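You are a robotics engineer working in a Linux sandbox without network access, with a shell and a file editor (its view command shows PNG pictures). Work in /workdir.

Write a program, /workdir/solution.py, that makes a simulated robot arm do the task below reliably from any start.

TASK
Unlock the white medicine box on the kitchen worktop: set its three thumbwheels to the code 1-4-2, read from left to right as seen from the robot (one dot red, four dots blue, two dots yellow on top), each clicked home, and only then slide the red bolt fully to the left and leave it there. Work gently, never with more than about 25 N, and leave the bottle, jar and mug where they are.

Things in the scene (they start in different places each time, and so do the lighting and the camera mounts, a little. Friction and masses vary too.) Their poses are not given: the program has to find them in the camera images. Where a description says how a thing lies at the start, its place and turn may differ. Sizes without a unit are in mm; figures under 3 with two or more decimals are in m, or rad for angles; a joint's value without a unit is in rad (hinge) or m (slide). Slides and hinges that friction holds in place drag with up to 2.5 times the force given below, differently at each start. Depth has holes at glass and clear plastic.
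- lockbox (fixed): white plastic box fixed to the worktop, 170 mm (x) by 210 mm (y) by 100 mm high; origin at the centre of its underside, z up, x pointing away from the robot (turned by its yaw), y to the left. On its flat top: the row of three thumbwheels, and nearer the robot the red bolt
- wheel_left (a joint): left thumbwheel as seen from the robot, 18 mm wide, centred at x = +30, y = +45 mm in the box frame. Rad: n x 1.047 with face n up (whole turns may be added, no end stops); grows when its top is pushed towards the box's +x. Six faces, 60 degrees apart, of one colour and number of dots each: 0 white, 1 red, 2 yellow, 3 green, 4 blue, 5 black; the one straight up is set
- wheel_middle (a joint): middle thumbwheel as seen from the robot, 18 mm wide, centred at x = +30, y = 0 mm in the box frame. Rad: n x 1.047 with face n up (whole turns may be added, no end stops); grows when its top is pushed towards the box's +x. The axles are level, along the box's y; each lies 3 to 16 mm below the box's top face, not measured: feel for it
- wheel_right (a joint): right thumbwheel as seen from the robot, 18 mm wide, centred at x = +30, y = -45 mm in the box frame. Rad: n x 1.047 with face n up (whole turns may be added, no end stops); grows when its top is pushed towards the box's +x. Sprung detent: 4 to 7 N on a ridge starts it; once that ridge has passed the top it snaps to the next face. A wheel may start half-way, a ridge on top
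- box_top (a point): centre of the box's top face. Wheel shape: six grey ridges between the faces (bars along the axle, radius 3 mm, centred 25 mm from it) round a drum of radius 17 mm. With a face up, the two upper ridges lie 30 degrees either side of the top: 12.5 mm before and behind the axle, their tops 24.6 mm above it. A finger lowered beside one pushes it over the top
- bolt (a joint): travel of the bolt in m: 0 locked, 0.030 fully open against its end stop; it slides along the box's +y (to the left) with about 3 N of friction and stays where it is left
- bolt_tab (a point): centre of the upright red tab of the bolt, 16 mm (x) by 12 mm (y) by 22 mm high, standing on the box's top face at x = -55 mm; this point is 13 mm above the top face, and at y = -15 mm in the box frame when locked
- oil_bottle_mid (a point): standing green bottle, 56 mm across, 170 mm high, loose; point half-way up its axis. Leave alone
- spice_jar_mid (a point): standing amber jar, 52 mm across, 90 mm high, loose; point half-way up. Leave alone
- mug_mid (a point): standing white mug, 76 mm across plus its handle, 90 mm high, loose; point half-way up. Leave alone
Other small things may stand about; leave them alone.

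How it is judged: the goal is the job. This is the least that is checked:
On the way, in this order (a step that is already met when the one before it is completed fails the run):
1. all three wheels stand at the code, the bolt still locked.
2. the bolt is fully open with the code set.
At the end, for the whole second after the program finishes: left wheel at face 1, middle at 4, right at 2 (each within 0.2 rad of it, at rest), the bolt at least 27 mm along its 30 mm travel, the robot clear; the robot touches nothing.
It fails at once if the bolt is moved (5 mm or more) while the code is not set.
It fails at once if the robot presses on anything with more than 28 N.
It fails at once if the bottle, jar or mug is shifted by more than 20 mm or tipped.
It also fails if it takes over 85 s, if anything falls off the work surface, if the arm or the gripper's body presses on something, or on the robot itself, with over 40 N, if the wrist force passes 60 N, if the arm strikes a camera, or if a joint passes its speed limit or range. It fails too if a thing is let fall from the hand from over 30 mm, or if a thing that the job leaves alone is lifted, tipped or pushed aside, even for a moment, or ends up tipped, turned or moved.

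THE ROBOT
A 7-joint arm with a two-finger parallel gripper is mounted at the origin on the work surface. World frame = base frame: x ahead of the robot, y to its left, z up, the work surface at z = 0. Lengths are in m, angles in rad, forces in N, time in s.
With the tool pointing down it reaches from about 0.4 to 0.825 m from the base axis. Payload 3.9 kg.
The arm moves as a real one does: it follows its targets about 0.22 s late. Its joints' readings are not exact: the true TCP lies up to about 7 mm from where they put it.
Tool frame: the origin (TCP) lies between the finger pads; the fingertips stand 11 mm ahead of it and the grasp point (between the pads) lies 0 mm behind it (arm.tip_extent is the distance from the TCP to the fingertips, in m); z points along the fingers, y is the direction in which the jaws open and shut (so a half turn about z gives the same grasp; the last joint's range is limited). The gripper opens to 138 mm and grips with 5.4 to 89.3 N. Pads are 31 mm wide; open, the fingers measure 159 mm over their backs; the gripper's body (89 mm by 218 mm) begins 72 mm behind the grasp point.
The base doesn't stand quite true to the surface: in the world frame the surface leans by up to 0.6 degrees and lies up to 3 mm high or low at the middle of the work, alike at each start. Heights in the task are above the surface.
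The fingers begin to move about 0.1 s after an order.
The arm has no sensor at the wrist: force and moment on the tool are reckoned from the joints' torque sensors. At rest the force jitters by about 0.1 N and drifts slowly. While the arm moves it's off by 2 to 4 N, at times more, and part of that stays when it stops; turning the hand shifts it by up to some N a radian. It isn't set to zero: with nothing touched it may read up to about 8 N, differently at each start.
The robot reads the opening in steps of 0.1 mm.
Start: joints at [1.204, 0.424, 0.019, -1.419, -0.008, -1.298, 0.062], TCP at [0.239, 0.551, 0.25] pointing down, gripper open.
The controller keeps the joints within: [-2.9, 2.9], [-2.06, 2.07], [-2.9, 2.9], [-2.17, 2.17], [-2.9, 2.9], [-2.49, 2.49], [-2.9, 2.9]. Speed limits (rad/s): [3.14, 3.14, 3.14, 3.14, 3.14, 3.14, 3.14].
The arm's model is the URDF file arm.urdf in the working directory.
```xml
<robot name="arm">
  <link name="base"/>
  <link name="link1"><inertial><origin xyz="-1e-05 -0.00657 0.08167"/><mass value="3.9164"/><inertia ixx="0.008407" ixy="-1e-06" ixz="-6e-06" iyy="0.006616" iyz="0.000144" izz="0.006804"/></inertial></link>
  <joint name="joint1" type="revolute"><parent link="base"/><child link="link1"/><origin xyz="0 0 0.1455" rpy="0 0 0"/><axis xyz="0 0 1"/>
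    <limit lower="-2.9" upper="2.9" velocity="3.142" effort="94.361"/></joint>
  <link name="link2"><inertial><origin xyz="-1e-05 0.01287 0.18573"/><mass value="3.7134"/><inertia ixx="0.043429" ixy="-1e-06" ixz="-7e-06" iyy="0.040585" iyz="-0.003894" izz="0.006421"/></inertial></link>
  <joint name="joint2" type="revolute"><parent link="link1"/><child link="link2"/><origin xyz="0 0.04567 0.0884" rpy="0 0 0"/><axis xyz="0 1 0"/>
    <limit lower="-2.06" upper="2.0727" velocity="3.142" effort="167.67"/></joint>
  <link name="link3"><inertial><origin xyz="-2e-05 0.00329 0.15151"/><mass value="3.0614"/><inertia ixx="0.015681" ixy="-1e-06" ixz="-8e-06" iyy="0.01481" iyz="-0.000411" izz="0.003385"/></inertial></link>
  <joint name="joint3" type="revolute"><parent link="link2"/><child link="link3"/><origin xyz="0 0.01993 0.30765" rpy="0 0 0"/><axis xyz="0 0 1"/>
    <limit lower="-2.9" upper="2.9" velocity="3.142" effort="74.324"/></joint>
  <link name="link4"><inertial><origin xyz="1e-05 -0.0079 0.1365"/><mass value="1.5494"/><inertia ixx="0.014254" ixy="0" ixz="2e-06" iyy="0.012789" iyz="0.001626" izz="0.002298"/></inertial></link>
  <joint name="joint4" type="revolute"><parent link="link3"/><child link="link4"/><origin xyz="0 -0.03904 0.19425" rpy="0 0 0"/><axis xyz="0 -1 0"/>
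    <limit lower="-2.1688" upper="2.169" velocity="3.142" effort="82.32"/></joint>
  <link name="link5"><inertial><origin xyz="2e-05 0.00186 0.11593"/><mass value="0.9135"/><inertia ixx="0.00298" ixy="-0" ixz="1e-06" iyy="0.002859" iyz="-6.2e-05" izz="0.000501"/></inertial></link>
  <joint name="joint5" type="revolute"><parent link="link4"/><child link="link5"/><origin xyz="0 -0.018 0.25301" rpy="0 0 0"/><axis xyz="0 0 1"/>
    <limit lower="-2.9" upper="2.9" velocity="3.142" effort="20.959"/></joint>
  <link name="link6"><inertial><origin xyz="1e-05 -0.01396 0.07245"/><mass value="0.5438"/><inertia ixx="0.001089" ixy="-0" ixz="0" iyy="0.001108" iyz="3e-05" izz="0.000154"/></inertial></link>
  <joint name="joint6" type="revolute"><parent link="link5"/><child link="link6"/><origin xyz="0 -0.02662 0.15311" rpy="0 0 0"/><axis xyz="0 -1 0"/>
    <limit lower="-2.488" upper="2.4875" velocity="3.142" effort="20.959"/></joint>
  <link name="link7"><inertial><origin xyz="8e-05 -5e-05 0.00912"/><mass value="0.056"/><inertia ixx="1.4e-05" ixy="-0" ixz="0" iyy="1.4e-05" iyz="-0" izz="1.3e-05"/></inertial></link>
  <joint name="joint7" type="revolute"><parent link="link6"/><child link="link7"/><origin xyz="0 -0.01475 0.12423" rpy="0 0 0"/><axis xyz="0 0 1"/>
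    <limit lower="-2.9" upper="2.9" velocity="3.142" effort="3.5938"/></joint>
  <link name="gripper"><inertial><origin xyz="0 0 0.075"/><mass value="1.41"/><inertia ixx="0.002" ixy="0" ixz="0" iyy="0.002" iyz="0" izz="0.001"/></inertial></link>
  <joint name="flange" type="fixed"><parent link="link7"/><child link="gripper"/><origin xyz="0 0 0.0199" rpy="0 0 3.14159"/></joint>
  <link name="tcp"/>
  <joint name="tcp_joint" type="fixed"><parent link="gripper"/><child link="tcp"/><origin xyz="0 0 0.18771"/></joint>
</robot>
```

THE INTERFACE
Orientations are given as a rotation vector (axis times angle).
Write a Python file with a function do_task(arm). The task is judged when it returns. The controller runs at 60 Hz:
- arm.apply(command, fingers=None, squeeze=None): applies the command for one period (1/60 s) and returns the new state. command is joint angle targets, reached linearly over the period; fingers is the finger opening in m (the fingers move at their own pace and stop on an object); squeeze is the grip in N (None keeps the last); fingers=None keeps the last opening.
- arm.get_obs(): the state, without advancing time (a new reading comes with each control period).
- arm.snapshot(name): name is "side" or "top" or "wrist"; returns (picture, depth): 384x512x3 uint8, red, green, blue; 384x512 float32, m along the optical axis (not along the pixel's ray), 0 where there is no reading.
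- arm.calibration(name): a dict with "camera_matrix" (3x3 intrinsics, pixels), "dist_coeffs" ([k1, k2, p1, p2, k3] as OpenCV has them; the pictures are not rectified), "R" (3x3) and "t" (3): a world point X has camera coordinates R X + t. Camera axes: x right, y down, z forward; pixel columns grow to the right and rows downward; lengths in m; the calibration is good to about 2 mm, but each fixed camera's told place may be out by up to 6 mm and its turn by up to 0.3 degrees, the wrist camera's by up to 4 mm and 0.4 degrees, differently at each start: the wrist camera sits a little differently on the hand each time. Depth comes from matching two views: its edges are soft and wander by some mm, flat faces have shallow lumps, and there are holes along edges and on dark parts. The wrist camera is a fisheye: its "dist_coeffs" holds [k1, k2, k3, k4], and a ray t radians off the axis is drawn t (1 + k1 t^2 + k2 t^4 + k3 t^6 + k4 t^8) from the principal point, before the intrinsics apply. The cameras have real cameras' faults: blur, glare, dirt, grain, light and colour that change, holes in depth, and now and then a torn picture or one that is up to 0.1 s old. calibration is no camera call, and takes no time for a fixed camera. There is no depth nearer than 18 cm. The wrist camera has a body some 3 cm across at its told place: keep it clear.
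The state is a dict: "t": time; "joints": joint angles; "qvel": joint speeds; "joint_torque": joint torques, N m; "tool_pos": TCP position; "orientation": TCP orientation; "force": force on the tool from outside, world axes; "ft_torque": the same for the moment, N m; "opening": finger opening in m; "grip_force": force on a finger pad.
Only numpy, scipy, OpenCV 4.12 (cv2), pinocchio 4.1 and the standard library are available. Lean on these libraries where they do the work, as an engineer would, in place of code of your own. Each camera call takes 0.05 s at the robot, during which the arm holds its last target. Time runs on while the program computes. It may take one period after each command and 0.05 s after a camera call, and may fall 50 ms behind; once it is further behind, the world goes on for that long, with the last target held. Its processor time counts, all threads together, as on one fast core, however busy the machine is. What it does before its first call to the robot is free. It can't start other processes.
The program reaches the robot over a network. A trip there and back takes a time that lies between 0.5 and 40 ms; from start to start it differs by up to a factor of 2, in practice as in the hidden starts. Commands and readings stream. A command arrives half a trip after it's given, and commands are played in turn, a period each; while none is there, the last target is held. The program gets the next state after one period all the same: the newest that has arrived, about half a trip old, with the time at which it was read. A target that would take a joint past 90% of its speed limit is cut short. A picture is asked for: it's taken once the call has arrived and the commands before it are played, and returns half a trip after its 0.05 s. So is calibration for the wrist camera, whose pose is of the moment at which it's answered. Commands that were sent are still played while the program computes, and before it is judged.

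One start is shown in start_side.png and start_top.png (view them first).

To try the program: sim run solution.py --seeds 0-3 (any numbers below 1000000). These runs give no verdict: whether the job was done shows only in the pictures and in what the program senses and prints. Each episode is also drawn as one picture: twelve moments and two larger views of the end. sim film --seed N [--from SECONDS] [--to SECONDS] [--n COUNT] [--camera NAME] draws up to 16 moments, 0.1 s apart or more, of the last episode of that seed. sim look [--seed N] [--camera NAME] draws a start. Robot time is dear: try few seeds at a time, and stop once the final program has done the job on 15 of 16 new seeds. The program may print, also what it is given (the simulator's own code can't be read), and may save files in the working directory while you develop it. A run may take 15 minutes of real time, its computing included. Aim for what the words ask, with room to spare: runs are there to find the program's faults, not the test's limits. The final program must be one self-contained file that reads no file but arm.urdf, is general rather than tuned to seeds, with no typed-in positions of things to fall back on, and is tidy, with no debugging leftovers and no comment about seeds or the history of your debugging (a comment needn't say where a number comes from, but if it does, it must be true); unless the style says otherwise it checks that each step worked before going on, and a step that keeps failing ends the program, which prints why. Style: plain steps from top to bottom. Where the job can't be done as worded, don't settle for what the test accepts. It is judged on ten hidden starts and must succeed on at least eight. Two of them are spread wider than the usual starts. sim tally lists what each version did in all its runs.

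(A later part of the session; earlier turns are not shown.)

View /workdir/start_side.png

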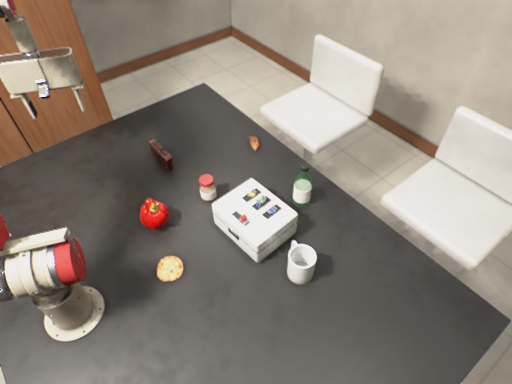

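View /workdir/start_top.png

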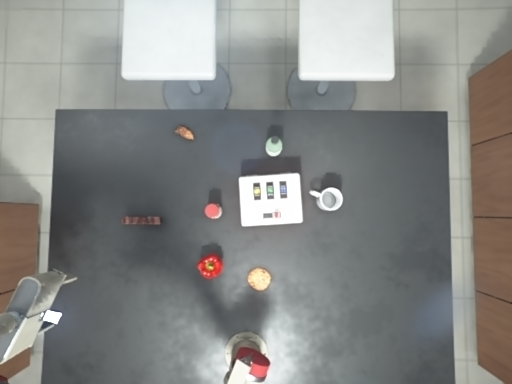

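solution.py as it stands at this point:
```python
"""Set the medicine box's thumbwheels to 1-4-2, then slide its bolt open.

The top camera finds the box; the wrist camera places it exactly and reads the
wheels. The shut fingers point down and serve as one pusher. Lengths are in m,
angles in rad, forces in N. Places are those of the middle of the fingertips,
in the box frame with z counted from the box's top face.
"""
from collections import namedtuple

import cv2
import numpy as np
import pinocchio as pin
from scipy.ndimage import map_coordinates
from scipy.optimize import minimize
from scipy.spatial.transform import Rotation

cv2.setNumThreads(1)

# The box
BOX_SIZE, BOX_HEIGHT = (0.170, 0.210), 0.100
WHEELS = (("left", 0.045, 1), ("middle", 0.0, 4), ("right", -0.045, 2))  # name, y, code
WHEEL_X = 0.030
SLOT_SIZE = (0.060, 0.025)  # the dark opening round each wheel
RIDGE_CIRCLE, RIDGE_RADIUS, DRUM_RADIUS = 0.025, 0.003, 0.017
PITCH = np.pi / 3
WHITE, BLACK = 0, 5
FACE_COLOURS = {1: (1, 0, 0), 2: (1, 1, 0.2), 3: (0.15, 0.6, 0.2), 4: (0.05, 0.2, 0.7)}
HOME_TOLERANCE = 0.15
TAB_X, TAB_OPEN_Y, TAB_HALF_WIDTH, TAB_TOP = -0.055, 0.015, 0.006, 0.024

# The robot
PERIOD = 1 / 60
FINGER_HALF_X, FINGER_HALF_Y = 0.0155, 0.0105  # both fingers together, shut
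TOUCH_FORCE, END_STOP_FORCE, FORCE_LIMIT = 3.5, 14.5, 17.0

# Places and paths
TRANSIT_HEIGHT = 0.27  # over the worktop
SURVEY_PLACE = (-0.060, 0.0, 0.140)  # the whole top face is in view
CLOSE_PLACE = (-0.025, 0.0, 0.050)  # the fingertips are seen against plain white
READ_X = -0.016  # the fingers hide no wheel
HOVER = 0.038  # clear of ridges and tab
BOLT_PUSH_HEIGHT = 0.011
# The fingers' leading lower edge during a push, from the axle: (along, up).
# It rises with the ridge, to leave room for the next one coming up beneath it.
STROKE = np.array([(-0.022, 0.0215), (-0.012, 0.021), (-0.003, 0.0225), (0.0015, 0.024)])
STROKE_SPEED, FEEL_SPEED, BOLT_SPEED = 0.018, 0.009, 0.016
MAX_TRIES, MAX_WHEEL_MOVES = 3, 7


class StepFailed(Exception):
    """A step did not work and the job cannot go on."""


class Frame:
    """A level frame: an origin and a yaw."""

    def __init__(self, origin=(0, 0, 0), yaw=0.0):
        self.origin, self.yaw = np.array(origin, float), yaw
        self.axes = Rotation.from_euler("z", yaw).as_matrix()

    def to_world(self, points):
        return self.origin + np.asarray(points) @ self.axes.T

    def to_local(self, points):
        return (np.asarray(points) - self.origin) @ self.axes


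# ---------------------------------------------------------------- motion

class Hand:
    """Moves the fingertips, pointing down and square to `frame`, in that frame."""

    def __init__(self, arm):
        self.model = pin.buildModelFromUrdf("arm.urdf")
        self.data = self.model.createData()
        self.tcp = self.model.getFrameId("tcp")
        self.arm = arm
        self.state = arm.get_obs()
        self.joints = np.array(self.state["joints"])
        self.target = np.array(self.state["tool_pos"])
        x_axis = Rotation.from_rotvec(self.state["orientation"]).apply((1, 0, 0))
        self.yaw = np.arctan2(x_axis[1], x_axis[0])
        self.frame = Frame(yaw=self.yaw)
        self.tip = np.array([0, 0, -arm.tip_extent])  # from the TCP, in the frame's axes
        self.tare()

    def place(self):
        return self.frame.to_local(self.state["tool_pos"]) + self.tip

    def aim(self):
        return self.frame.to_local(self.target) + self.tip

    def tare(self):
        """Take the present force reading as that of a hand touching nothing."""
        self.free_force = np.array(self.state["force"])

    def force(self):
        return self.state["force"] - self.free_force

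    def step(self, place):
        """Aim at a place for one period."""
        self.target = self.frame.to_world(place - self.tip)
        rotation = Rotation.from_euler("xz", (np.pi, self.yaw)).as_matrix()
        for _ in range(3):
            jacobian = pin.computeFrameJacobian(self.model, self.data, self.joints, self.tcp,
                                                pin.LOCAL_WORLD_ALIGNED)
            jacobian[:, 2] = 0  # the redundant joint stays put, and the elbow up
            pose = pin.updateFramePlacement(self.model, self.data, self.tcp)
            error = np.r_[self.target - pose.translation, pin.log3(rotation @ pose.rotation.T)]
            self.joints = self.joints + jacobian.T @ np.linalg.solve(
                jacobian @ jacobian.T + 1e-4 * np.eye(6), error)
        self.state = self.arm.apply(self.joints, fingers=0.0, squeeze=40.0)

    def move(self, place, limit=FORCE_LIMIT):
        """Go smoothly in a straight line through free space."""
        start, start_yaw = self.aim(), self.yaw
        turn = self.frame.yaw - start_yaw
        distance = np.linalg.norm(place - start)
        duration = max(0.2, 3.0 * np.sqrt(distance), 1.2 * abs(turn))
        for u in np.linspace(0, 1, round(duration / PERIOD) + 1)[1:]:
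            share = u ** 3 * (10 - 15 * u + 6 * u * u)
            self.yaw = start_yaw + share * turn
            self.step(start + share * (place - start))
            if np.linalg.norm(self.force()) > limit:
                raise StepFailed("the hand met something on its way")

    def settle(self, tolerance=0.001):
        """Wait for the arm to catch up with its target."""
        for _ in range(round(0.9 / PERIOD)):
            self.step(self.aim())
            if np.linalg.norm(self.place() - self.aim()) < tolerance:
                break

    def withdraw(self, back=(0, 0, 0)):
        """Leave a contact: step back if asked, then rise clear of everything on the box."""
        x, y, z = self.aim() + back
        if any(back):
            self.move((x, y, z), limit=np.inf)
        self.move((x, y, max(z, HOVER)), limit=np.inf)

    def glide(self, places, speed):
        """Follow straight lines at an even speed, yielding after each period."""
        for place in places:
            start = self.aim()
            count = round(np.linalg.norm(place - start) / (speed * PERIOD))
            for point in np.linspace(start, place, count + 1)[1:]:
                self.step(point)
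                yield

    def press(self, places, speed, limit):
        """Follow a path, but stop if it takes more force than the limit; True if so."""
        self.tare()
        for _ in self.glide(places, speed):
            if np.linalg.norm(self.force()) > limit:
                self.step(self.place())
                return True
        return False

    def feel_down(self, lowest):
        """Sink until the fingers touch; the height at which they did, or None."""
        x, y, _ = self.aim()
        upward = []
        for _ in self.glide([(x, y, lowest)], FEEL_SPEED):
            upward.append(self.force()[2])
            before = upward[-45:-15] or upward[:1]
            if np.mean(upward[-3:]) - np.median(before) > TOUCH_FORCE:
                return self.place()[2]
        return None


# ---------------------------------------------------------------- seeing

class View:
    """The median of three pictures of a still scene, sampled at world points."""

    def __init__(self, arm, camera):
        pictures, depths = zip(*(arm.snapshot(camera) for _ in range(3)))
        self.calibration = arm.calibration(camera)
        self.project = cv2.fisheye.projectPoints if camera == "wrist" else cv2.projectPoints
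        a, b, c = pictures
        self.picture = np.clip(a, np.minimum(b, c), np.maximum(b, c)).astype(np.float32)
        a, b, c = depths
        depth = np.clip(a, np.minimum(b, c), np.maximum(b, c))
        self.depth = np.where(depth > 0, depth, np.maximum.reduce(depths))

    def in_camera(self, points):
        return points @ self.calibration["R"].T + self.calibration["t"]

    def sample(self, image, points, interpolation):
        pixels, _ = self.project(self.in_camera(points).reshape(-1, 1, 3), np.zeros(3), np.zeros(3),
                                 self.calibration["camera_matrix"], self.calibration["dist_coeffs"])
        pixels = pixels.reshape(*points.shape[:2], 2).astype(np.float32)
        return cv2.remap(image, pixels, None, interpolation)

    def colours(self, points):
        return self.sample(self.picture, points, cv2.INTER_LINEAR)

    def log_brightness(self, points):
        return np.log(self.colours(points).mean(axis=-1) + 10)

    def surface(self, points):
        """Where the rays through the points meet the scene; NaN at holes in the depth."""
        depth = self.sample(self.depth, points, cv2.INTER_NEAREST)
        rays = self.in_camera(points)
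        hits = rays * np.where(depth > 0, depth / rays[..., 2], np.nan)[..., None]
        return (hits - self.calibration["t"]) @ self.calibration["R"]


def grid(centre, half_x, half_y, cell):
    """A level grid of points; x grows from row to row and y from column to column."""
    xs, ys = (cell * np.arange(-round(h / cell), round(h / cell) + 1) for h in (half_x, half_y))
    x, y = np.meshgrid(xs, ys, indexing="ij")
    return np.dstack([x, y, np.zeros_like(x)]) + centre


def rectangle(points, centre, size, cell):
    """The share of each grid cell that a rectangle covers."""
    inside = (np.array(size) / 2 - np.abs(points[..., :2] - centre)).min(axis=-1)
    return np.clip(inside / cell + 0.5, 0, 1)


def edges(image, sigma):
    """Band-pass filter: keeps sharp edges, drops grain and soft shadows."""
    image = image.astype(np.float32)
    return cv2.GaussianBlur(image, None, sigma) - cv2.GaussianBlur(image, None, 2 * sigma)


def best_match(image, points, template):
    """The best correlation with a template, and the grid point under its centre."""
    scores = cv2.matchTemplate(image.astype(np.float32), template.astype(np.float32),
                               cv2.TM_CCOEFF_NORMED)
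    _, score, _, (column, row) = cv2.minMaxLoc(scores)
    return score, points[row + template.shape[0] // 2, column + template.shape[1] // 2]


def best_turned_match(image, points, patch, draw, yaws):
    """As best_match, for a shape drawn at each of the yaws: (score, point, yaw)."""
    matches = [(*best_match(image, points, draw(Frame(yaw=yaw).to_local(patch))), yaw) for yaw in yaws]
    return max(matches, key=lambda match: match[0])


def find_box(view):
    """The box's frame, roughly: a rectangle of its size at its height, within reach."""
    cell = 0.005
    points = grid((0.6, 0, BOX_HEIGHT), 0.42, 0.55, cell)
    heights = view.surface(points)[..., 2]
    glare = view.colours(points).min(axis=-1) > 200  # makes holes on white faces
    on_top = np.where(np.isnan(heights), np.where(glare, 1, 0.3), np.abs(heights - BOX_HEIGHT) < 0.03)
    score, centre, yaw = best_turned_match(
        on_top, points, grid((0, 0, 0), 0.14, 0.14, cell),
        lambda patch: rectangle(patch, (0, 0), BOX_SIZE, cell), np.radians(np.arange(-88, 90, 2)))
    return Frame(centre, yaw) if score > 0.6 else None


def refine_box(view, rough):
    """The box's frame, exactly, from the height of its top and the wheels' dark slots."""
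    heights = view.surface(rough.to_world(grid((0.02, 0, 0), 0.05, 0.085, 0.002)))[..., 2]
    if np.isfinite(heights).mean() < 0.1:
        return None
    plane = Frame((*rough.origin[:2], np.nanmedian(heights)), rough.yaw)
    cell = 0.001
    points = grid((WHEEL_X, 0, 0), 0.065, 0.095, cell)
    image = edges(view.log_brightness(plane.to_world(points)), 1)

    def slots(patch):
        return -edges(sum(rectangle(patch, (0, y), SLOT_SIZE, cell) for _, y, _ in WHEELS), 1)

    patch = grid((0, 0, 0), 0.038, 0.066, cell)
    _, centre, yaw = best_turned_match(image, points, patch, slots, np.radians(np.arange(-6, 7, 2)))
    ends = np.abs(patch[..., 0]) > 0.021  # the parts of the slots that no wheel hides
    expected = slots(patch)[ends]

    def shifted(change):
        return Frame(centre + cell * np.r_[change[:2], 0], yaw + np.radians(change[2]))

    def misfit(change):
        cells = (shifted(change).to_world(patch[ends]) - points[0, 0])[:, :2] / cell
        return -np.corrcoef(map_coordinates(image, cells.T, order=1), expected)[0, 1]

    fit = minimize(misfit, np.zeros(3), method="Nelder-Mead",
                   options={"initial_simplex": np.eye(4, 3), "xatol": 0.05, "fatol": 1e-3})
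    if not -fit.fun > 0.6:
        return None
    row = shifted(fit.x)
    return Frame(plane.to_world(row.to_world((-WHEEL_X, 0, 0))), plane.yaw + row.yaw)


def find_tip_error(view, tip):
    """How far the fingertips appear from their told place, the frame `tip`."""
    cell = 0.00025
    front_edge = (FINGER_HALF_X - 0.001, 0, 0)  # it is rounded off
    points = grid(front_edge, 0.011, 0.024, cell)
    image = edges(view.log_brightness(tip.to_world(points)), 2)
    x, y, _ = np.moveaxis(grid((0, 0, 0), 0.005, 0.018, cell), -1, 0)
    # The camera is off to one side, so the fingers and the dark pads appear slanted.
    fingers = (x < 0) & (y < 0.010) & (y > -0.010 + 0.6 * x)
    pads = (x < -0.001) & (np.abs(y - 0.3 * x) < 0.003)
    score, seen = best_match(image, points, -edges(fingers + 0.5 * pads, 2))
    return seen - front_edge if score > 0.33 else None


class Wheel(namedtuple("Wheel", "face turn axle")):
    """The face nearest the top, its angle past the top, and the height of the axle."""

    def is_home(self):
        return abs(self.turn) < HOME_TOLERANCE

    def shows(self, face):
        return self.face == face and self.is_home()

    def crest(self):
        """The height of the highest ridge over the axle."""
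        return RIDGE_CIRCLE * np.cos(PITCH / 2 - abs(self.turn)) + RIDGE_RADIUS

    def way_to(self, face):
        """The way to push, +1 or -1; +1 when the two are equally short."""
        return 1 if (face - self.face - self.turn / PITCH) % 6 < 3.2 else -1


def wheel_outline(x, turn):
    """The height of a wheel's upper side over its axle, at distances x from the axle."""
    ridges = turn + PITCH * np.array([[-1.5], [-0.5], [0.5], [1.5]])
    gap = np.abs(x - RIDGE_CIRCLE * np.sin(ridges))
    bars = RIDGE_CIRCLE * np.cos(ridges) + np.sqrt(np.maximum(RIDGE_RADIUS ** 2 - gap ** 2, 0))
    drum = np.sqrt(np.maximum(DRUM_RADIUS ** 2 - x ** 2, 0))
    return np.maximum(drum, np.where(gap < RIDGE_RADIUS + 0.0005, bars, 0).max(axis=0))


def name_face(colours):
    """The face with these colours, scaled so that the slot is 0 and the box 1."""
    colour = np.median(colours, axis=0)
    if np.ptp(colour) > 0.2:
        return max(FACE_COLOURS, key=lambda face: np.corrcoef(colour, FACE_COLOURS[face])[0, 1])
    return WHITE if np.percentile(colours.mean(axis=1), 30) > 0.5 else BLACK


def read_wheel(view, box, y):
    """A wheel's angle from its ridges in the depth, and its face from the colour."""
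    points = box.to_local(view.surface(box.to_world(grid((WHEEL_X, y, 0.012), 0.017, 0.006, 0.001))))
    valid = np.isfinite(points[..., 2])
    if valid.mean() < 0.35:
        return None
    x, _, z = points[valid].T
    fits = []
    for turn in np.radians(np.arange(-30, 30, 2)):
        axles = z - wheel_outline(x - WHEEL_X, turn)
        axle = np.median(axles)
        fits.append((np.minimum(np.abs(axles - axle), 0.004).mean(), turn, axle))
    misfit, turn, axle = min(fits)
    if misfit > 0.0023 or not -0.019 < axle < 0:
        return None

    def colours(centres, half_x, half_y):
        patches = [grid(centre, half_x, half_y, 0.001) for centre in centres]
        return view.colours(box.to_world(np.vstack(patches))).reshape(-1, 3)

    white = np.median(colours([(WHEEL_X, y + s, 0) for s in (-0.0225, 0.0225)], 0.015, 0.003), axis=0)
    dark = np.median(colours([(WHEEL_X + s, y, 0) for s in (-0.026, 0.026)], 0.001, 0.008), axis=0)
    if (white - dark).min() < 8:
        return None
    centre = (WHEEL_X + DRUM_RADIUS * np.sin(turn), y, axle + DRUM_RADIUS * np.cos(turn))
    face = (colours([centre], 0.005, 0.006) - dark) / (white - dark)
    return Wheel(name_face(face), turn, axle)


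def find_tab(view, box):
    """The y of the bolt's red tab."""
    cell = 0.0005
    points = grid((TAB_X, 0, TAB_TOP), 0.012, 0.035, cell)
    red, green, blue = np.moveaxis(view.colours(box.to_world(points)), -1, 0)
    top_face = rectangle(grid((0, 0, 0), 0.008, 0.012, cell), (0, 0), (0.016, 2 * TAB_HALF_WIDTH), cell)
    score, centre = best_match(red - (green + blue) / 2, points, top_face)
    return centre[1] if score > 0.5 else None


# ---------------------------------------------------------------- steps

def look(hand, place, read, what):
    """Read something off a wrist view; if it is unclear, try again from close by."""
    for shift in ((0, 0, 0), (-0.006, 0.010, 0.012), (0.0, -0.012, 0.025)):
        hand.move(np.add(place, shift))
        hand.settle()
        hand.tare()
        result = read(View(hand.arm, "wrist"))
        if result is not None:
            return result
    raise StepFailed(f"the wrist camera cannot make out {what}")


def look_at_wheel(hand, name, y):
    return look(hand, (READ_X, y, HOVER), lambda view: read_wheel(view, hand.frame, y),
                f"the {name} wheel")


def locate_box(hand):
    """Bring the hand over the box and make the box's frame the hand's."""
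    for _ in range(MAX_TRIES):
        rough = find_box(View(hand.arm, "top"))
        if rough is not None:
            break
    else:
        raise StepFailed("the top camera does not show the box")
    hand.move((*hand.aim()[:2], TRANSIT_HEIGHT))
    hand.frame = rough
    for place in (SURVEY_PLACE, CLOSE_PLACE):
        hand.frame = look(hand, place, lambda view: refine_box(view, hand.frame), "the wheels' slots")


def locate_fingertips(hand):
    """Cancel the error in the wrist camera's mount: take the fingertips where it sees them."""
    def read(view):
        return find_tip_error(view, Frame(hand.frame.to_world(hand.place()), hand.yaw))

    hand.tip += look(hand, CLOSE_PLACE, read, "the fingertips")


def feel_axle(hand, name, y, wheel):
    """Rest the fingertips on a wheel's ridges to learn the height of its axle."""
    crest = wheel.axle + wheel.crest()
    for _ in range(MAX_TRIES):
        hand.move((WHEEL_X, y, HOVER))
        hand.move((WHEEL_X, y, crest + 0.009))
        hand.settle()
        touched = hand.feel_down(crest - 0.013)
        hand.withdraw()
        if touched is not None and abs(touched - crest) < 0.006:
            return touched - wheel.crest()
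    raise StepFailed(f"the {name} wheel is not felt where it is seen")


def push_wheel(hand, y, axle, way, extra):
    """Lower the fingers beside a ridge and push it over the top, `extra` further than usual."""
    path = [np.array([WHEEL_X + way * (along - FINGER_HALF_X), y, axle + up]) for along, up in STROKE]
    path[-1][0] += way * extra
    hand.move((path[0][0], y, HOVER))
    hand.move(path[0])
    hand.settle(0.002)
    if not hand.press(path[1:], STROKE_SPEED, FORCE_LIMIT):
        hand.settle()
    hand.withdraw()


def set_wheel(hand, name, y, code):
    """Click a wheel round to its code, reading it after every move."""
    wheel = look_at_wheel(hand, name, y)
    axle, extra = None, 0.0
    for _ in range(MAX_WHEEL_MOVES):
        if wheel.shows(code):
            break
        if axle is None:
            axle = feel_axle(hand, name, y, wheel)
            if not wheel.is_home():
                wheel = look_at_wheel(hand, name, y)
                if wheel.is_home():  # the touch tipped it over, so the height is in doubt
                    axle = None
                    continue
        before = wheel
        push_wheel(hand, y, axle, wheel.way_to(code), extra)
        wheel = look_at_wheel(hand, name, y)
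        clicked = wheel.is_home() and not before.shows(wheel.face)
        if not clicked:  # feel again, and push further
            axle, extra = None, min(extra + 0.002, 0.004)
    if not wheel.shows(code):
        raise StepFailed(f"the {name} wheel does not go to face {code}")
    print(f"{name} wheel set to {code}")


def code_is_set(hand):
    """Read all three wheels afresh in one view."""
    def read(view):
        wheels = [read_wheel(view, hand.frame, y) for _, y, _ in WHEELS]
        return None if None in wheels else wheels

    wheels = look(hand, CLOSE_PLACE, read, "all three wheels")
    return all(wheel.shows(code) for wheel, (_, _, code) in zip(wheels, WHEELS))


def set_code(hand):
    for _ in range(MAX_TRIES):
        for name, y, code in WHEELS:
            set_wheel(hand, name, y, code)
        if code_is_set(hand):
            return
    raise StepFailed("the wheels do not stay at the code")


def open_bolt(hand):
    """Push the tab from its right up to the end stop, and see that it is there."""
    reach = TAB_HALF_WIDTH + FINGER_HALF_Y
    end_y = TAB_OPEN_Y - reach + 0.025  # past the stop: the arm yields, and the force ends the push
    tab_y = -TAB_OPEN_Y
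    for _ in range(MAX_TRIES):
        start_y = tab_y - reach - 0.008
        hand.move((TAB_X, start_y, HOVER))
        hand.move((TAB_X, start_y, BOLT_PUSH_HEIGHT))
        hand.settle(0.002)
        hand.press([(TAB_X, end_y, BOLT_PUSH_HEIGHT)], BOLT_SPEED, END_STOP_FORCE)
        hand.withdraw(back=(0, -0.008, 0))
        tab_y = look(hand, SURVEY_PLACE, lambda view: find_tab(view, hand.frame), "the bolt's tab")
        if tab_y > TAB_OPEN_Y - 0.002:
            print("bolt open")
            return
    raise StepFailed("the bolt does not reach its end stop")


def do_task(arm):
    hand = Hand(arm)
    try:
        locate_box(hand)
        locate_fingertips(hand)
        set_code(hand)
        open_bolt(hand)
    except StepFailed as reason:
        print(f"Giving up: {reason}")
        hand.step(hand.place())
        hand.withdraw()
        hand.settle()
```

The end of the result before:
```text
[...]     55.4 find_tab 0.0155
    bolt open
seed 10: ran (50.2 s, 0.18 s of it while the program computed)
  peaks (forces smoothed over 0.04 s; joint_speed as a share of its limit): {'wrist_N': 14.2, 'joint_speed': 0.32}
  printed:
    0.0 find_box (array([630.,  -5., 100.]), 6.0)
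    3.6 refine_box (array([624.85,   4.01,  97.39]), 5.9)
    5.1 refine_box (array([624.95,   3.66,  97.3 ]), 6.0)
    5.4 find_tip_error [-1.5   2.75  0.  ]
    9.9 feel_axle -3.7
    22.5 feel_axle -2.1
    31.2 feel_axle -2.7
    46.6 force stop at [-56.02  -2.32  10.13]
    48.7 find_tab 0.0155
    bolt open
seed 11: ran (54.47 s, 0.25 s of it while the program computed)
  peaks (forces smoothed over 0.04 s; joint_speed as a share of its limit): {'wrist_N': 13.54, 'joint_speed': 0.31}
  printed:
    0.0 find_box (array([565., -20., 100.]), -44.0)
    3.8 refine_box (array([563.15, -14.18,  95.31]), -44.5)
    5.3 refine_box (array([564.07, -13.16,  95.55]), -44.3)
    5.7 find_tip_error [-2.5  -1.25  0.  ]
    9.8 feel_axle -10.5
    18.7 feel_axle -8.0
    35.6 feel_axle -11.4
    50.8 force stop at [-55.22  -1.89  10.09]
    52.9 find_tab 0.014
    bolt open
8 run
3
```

```bash
cd /workdir; cat > dev/lib.py <<'E'
import sys,pickle,glob; sys.path.insert(0,'.'); from solution import *
import solution
np.set_printoptions(precision=2,suppress=True,linewidth=200,legacy='1.25')
def mk(v):
    w=View.__new__(View); w.picture=v[1].astype(np.float32); w.depth=v[2]; w.calibration=v[3]; w.project=cv2.projectPoints if v[0]=='find_box' else cv2.fisheye.projectPoints; return w
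E
cat > dev/a8.py <<'E'
from lib import *
d=pickle.load(open('data/r_660_165.pkl','rb')); v=d['views'][0]; dep=v[2]
c=cv2.applyColorMap(np.clip((dep-1.)/.4*255,0,255).astype(np.uint8),cv2.COLORMAP_JET); c[dep==0]=0
cv2.imwrite('data/v.png',np.hstack([cv2.resize(a,None,fx=1.3,fy=1.3) for a in (v[1][...,::-1],c,d['views'][1][1][...,::-1])]))
E
ls data; python3 dev/a8.py
```

View /workdir/data/v.png

```text
f.png
o1.txt
p.png
p0_15992980.pkl
p1_5323.pkl
p1_5544.pkl
p1_5624.pkl
p1_6229.pkl
p2_5221.pkl
p2_5626.pkl
p2_6116.pkl
r_513_-76.pkl
r_521_36.pkl
r_522_-25.pkl
r_550_18.pkl
r_552_162.pkl
r_562_38.pkl
r_564_-13.pkl
r_578_239.pkl
r_611_-32.pkl
r_623_44.pkl
r_624_3.pkl
r_659_165.pkl
v.png
Traceback (most recent call last):
  File "/workdir/dev/a8.py", line 2, in <module>
    d=pickle.load(open('data/r_660_165.pkl','rb')); v=d['views'][0]; dep=v[2]
                  ~~~~^^^^^^^^^^^^^^^^^^^^^^^^^^^
FileNotFoundError: [Errno 2] No such file or directory: 'data/r_660_165.pkl'
```

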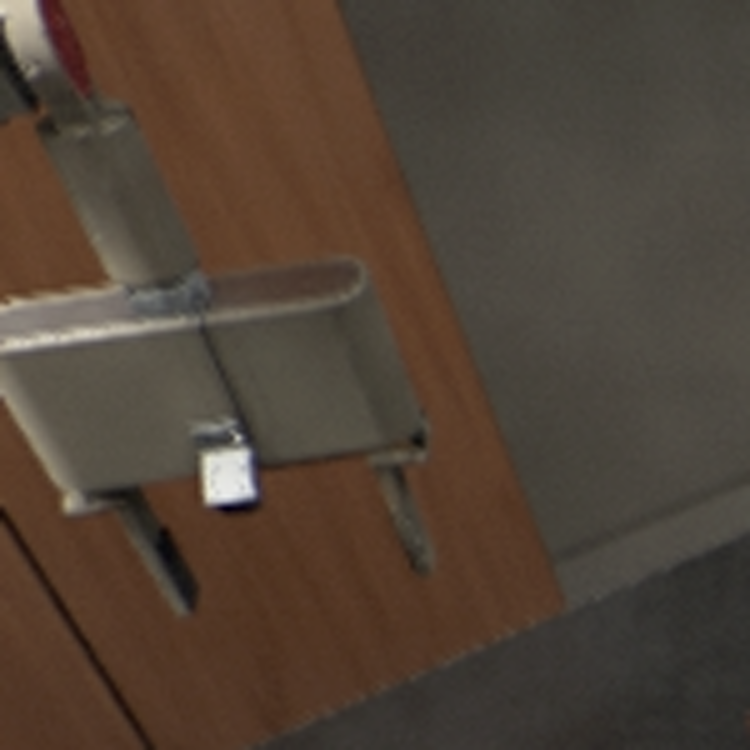

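```bash
cd /workdir; sed -i s/r_660/r_659/ dev/a8.py; python3 dev/a8.py
```

View /workdir/data/v.png

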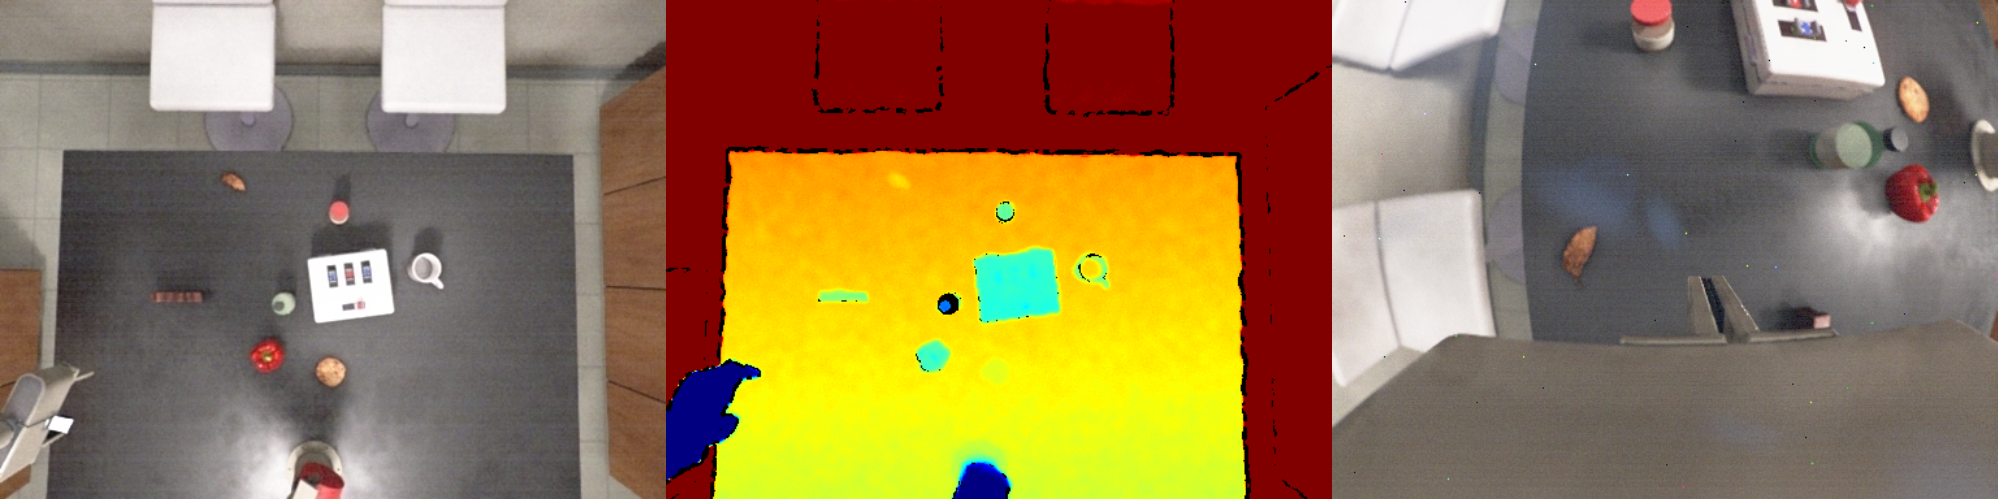

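```bash
cd /workdir; python3 - <<'E'
s=open('solution.py').read()
a='''    scores = cv2.matchTemplate(image.astype(np.float32), template.astype(np.float32),
                               cv2.TM_CCOEFF_NORMED)
'''
b='''    image, template = image.astype(np.float32), template.astype(np.float32)
    scores = cv2.matchTemplate(image, template, cv2.TM_CCOEFF_NORMED)
    contrast = cv2.matchTemplate(image, template, cv2.TM_CCOEFF)
    scores[contrast <= 0.2 * contrast.max()] = 0  # over blank areas the score is 0 / 0
'''
assert a in s; open('solution.py','w').write(s.replace(a,b))
E
cat > dev/a9.py <<'E'
from lib import *
src=open('solution.py').read()
src=src.replace("    return Frame(centre, yaw) if","    S.append(score)\n    return Frame(centre, yaw) if").replace("    if not -fit.fun","    S.append(-fit.fun)\n    if not -fit.fun").replace("    return seen - front","    S.append(score)\n    return seen - front").replace("    return centre[1] if","    S.append(score)\n    return centre[1] if").replace("    if misfit > ","    W.append((valid.mean(),misfit*1e3,axle*1e3,np.degrees(turn)))\n    if misfit > ").replace("    if np.ptp(colour)","    C.append((np.ptp(colour),np.percentile(colours.mean(axis=1), 30),*sorted(np.corrcoef(colour, c)[0, 1] for c in FACE_COLOURS.values())[-2:]))\n    if np.ptp(colour)")
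G=dict(S=[],W=[],C=[]); exec(src,G); tabs=[];tips=[];CC=[]
for f in sorted(glob.glob(sys.argv[1] if len(sys.argv)>1 else 'data/r_*')):
    d=pickle.load(open(f,'rb')); out=[]; G['W'].clear()
    for v in d['views']:
        a=[Frame(*x) if isinstance(x,tuple) else x for x in v[4]]; r=G[v[0]](mk(v),*a)
        if v[0]=='read_wheel':
            if r: CC.append((r.face,*G['C'][-1]))
        else: out.append('%s %.2f'%(v[0][:8],G['S'][-1]))
        if v[0]=='find_box': out.append(str((r.origin*1e3,round(np.degrees(r.yaw)))))
        if v[0]=='find_tab': tabs.append(mk(v).colours(a[0].to_world(grid((TAB_X,0,TAB_TOP),.02,.04,.00025)))[::-1,::-1,::-1]); out.append(r)
        if v[0]=='find_tip_error': tips.append(mk(v).colours(a[0].to_world(grid(r+[.0145,0,0],.02,.04,.00025)))[::-1,::-1,::-1].copy()); cv2.circle(tips[-1],(160,80),2,(0,0,255),-1)
    W=np.array(G['W']); print(f,*out); 
    if len(W): print('      valid',W[:,0].min().round(2),'misfit',W[:,1].max().round(2),'axle',W[:,2].min().round(1),W[:,2].max().round(1),'turns',sorted(set(W[:,3].round())))
CC=np.array(CC)
for k in range(6): print(k,(CC[:,0]==k).sum(),CC[CC[:,0]==k].min(0)[1:],CC[CC[:,0]==k].max(0)[1:])
I=tabs+tips
while len(I)%6: I.append(I[0]*0)
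cv2.imwrite('data/v.png',np.vstack([np.hstack(I[i:i+6]) for i in range(0,len(I),6)]))
E
python3 dev/a9.py
```

View /workdir/data/v.png

```text
data/r_513_-76.pkl find_box 0.96 (array([520., -75., 100.]), 14) refine_b 0.82 refine_b 0.84 find_tip 0.68 find_tab 0.93 0.0155
      valid 0.99 misfit 1.54 axle -9.6 -2.9 turns [-2.0, 0.0, 28.0]
data/r_521_36.pkl find_box 0.95 (array([520.,  35., 100.]), 0) refine_b 0.92 refine_b 0.94 find_tip 0.71 find_tab 0.93 0.0155
      valid 0.99 misfit 1.48 axle -5.3 -3.3 turns [-2.0, 0.0]
data/r_522_-25.pkl find_box 0.97 (array([530., -30., 100.]), -26) refine_b 0.88 refine_b 0.93 find_tip 0.73 find_tab 0.93 0.015
      valid 0.99 misfit 1.6 axle -7.8 -5.0 turns [-30.0, -2.0, 0.0]
data/r_550_18.pkl find_box 0.96 (array([555.,  10., 100.]), 8) refine_b 0.93 refine_b 0.92 find_tip 0.42 find_tab 0.95 0.0155
      valid 0.98 misfit 1.56 axle -11.0 -6.6 turns [-2.0, 0.0]
data/r_552_162.pkl find_box 0.97 (array([555., 150., 100.]), 2) refine_b 0.92 refine_b 0.93 find_tip 0.49 find_tab 0.95 0.015
      valid 0.99 misfit 1.61 axle -15.4 -9.1 turns [-2.0, 0.0, 2.0]
data/r_562_38.pkl find_box 0.96 (array([560.,  40., 100.]), 28) refine_b 0.91 refine_b 0.92 find_tip 0.68 find_tab 0.93 0.0155
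      valid 0.99 misfit 1.71 axle -11.8 -4.3 turns [-2.0, 0.0, 4.0]
data/r_564_-13.pkl find_box 0.93 (array([565., -20., 100.]), -44) refine_b 0.92 refine_b 0.90 find_tip 0.65 find_tab 0.93 0.014
      valid 0.99 misfit 1.59 axle -14.4 -10.5 turns [-2.0, 0.0, 4.0]
data/r_578_239.pkl find_box 0.97 (array([585., 225., 100.]), 2) refine_b 0.94 refine_b 0.94 find_tip 0.67 find_tab 0.93 0.0135
      valid 0.99 misfit 1.51 axle -12.5 -4.8 turns [-2.0, 0.0]
data/r_611_-32.pkl find_box 0.97 (array([620., -35., 100.]), 2) refine_b 0.91 refine_b 0.90 find_tip 0.65 find_tab 0.93 0.0155
      valid 0.99 misfit 1.54 axle -12.9 -8.2 turns [-2.0, 0.0, 2.0]
data/r_623_44.pkl find_box 0.97 (array([620.,  40., 100.]), 4) refine_b 0.94 refine_b 0.94 find_tip 0.71 find_tab 0.93 0.015
      valid 0.98 misfit 1.55 axle -10.4 -4.4 turns [-2.0, 0.0]
data/r_624_3.pkl find_box 0.97 (array([630.,  -5., 100.]), 6) refine_b 0.94 refine_b 0.95 find_tip 0.62 find_tab 0.93 0.0155
      valid 0.98 misfit 1.45 axle -6.8 -4.9 turns [0.0, 2.0]
data/r_659_165.pkl find_box 0.96 (array([515., -95., 100.]), 8) refine_b 0.15 refine_b 0.20 refine_b 0.19
0 10 [0.   0.51 0.14 0.69] [0.04 1.3  0.81 1.  ]
1 29 [0.38 0.05 0.44 1.  ] [1.11 0.36 0.52 1.  ]
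2 34 [0.45 0.29 0.5  0.96] [1.18 0.9  0.72 1.  ]
3 18 [0.29 0.13 0.14 0.96] [0.68 0.39 0.42 1.  ]
4 28 [ 0.41  0.16 -0.24  0.99] [ 1.18  0.49 -0.07  1.  ]
5 11 [ 0.   -0.16 -0.33  0.79] [0.09 0.24 0.85 1.  ]
[ WARN:0@6.937] global loadsave.cpp:1063 imwrite_ Unsupported depth image for selected encoder is fallbacked to CV_8U.
```

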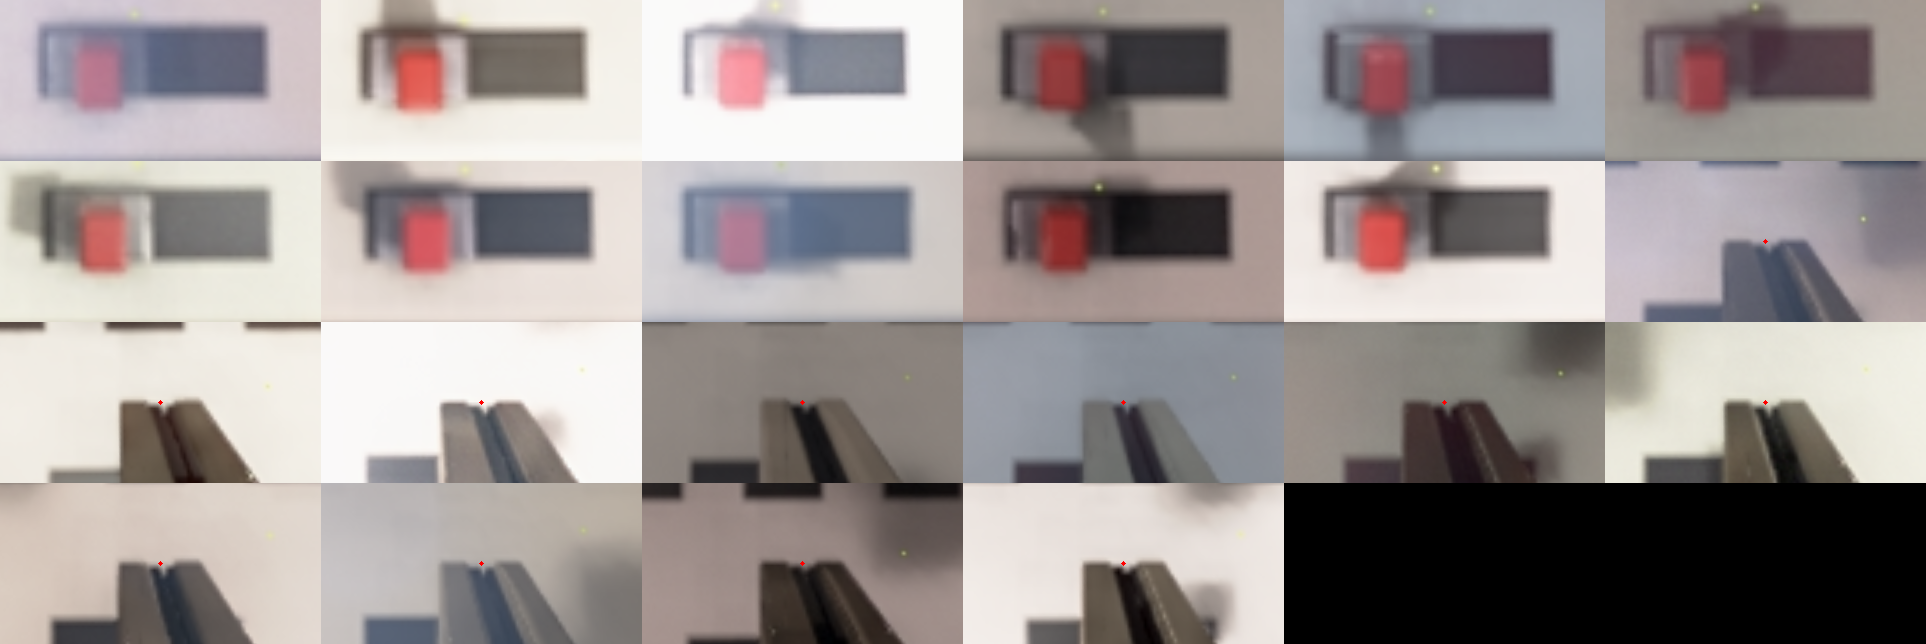

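```bash
cd /workdir; cat > dev/a10.py <<'E'
from lib import *
R=[];nf=solution.name_face
def f(c): R.append(c); return nf(c)
solution.name_face=f
A=[];IM=[]
for fn in sorted(glob.glob('data/r_*')):
    d=pickle.load(open(fn,'rb'))
    for v in d['views']:
        if v[0]!='read_wheel': continue
        b=Frame(*v[4][0]); r=read_wheel(mk(v),b,v[4][1])
        if r is None: print('none',fn); continue
        c=R[-1]; g=c.mean(1); m=np.median(c,0); hi=np.percentile(g,95)
        A.append((r.face,np.ptp(m),np.percentile(g,30),hi,np.ptp(m)/hi,np.percentile(g,30)/hi))
        IM.append(mk(v).colours(b.to_world(grid((.03,v[4][1],.008),.035,.028,.0003)))[::-1,::-1,::-1].astype(np.uint8))
A=np.array(A); rows=[]
for k in range(6):
    i=np.where(A[:,0]==k)[0]; print(k,len(i),A[i].min(0)[1:],A[i].max(0)[1:])
    key=A[i,2] if k==0 else -A[i,2] if k==5 else A[i,1]
    rows.append(np.hstack([IM[j] for j in i[np.argsort(key)[:9]]]))
cv2.imwrite('data/v.png',np.vstack(rows))
E
python3 dev/a10.py
```

View /workdir/data/v.png

```text
0 10 [0.   0.51 0.66 0.   0.77] [0.04 1.3  1.5  0.04 0.99]
1 29 [0.38 0.05 0.44 0.74 0.11] [1.11 0.36 1.04 1.37 0.49]
2 34 [0.45 0.29 0.5  0.68 0.49] [1.18 0.9  1.17 1.21 0.93]
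3 18 [0.29 0.13 0.5  0.42 0.22] [0.68 0.39 0.99 0.79 0.53]
4 28 [0.41 0.16 0.49 0.64 0.25] [1.18 0.49 1.07 1.48 0.68]
5 11 [ 0.   -0.16  0.47  0.01 -0.28] [0.09 0.24 1.09 0.13 0.34]
```

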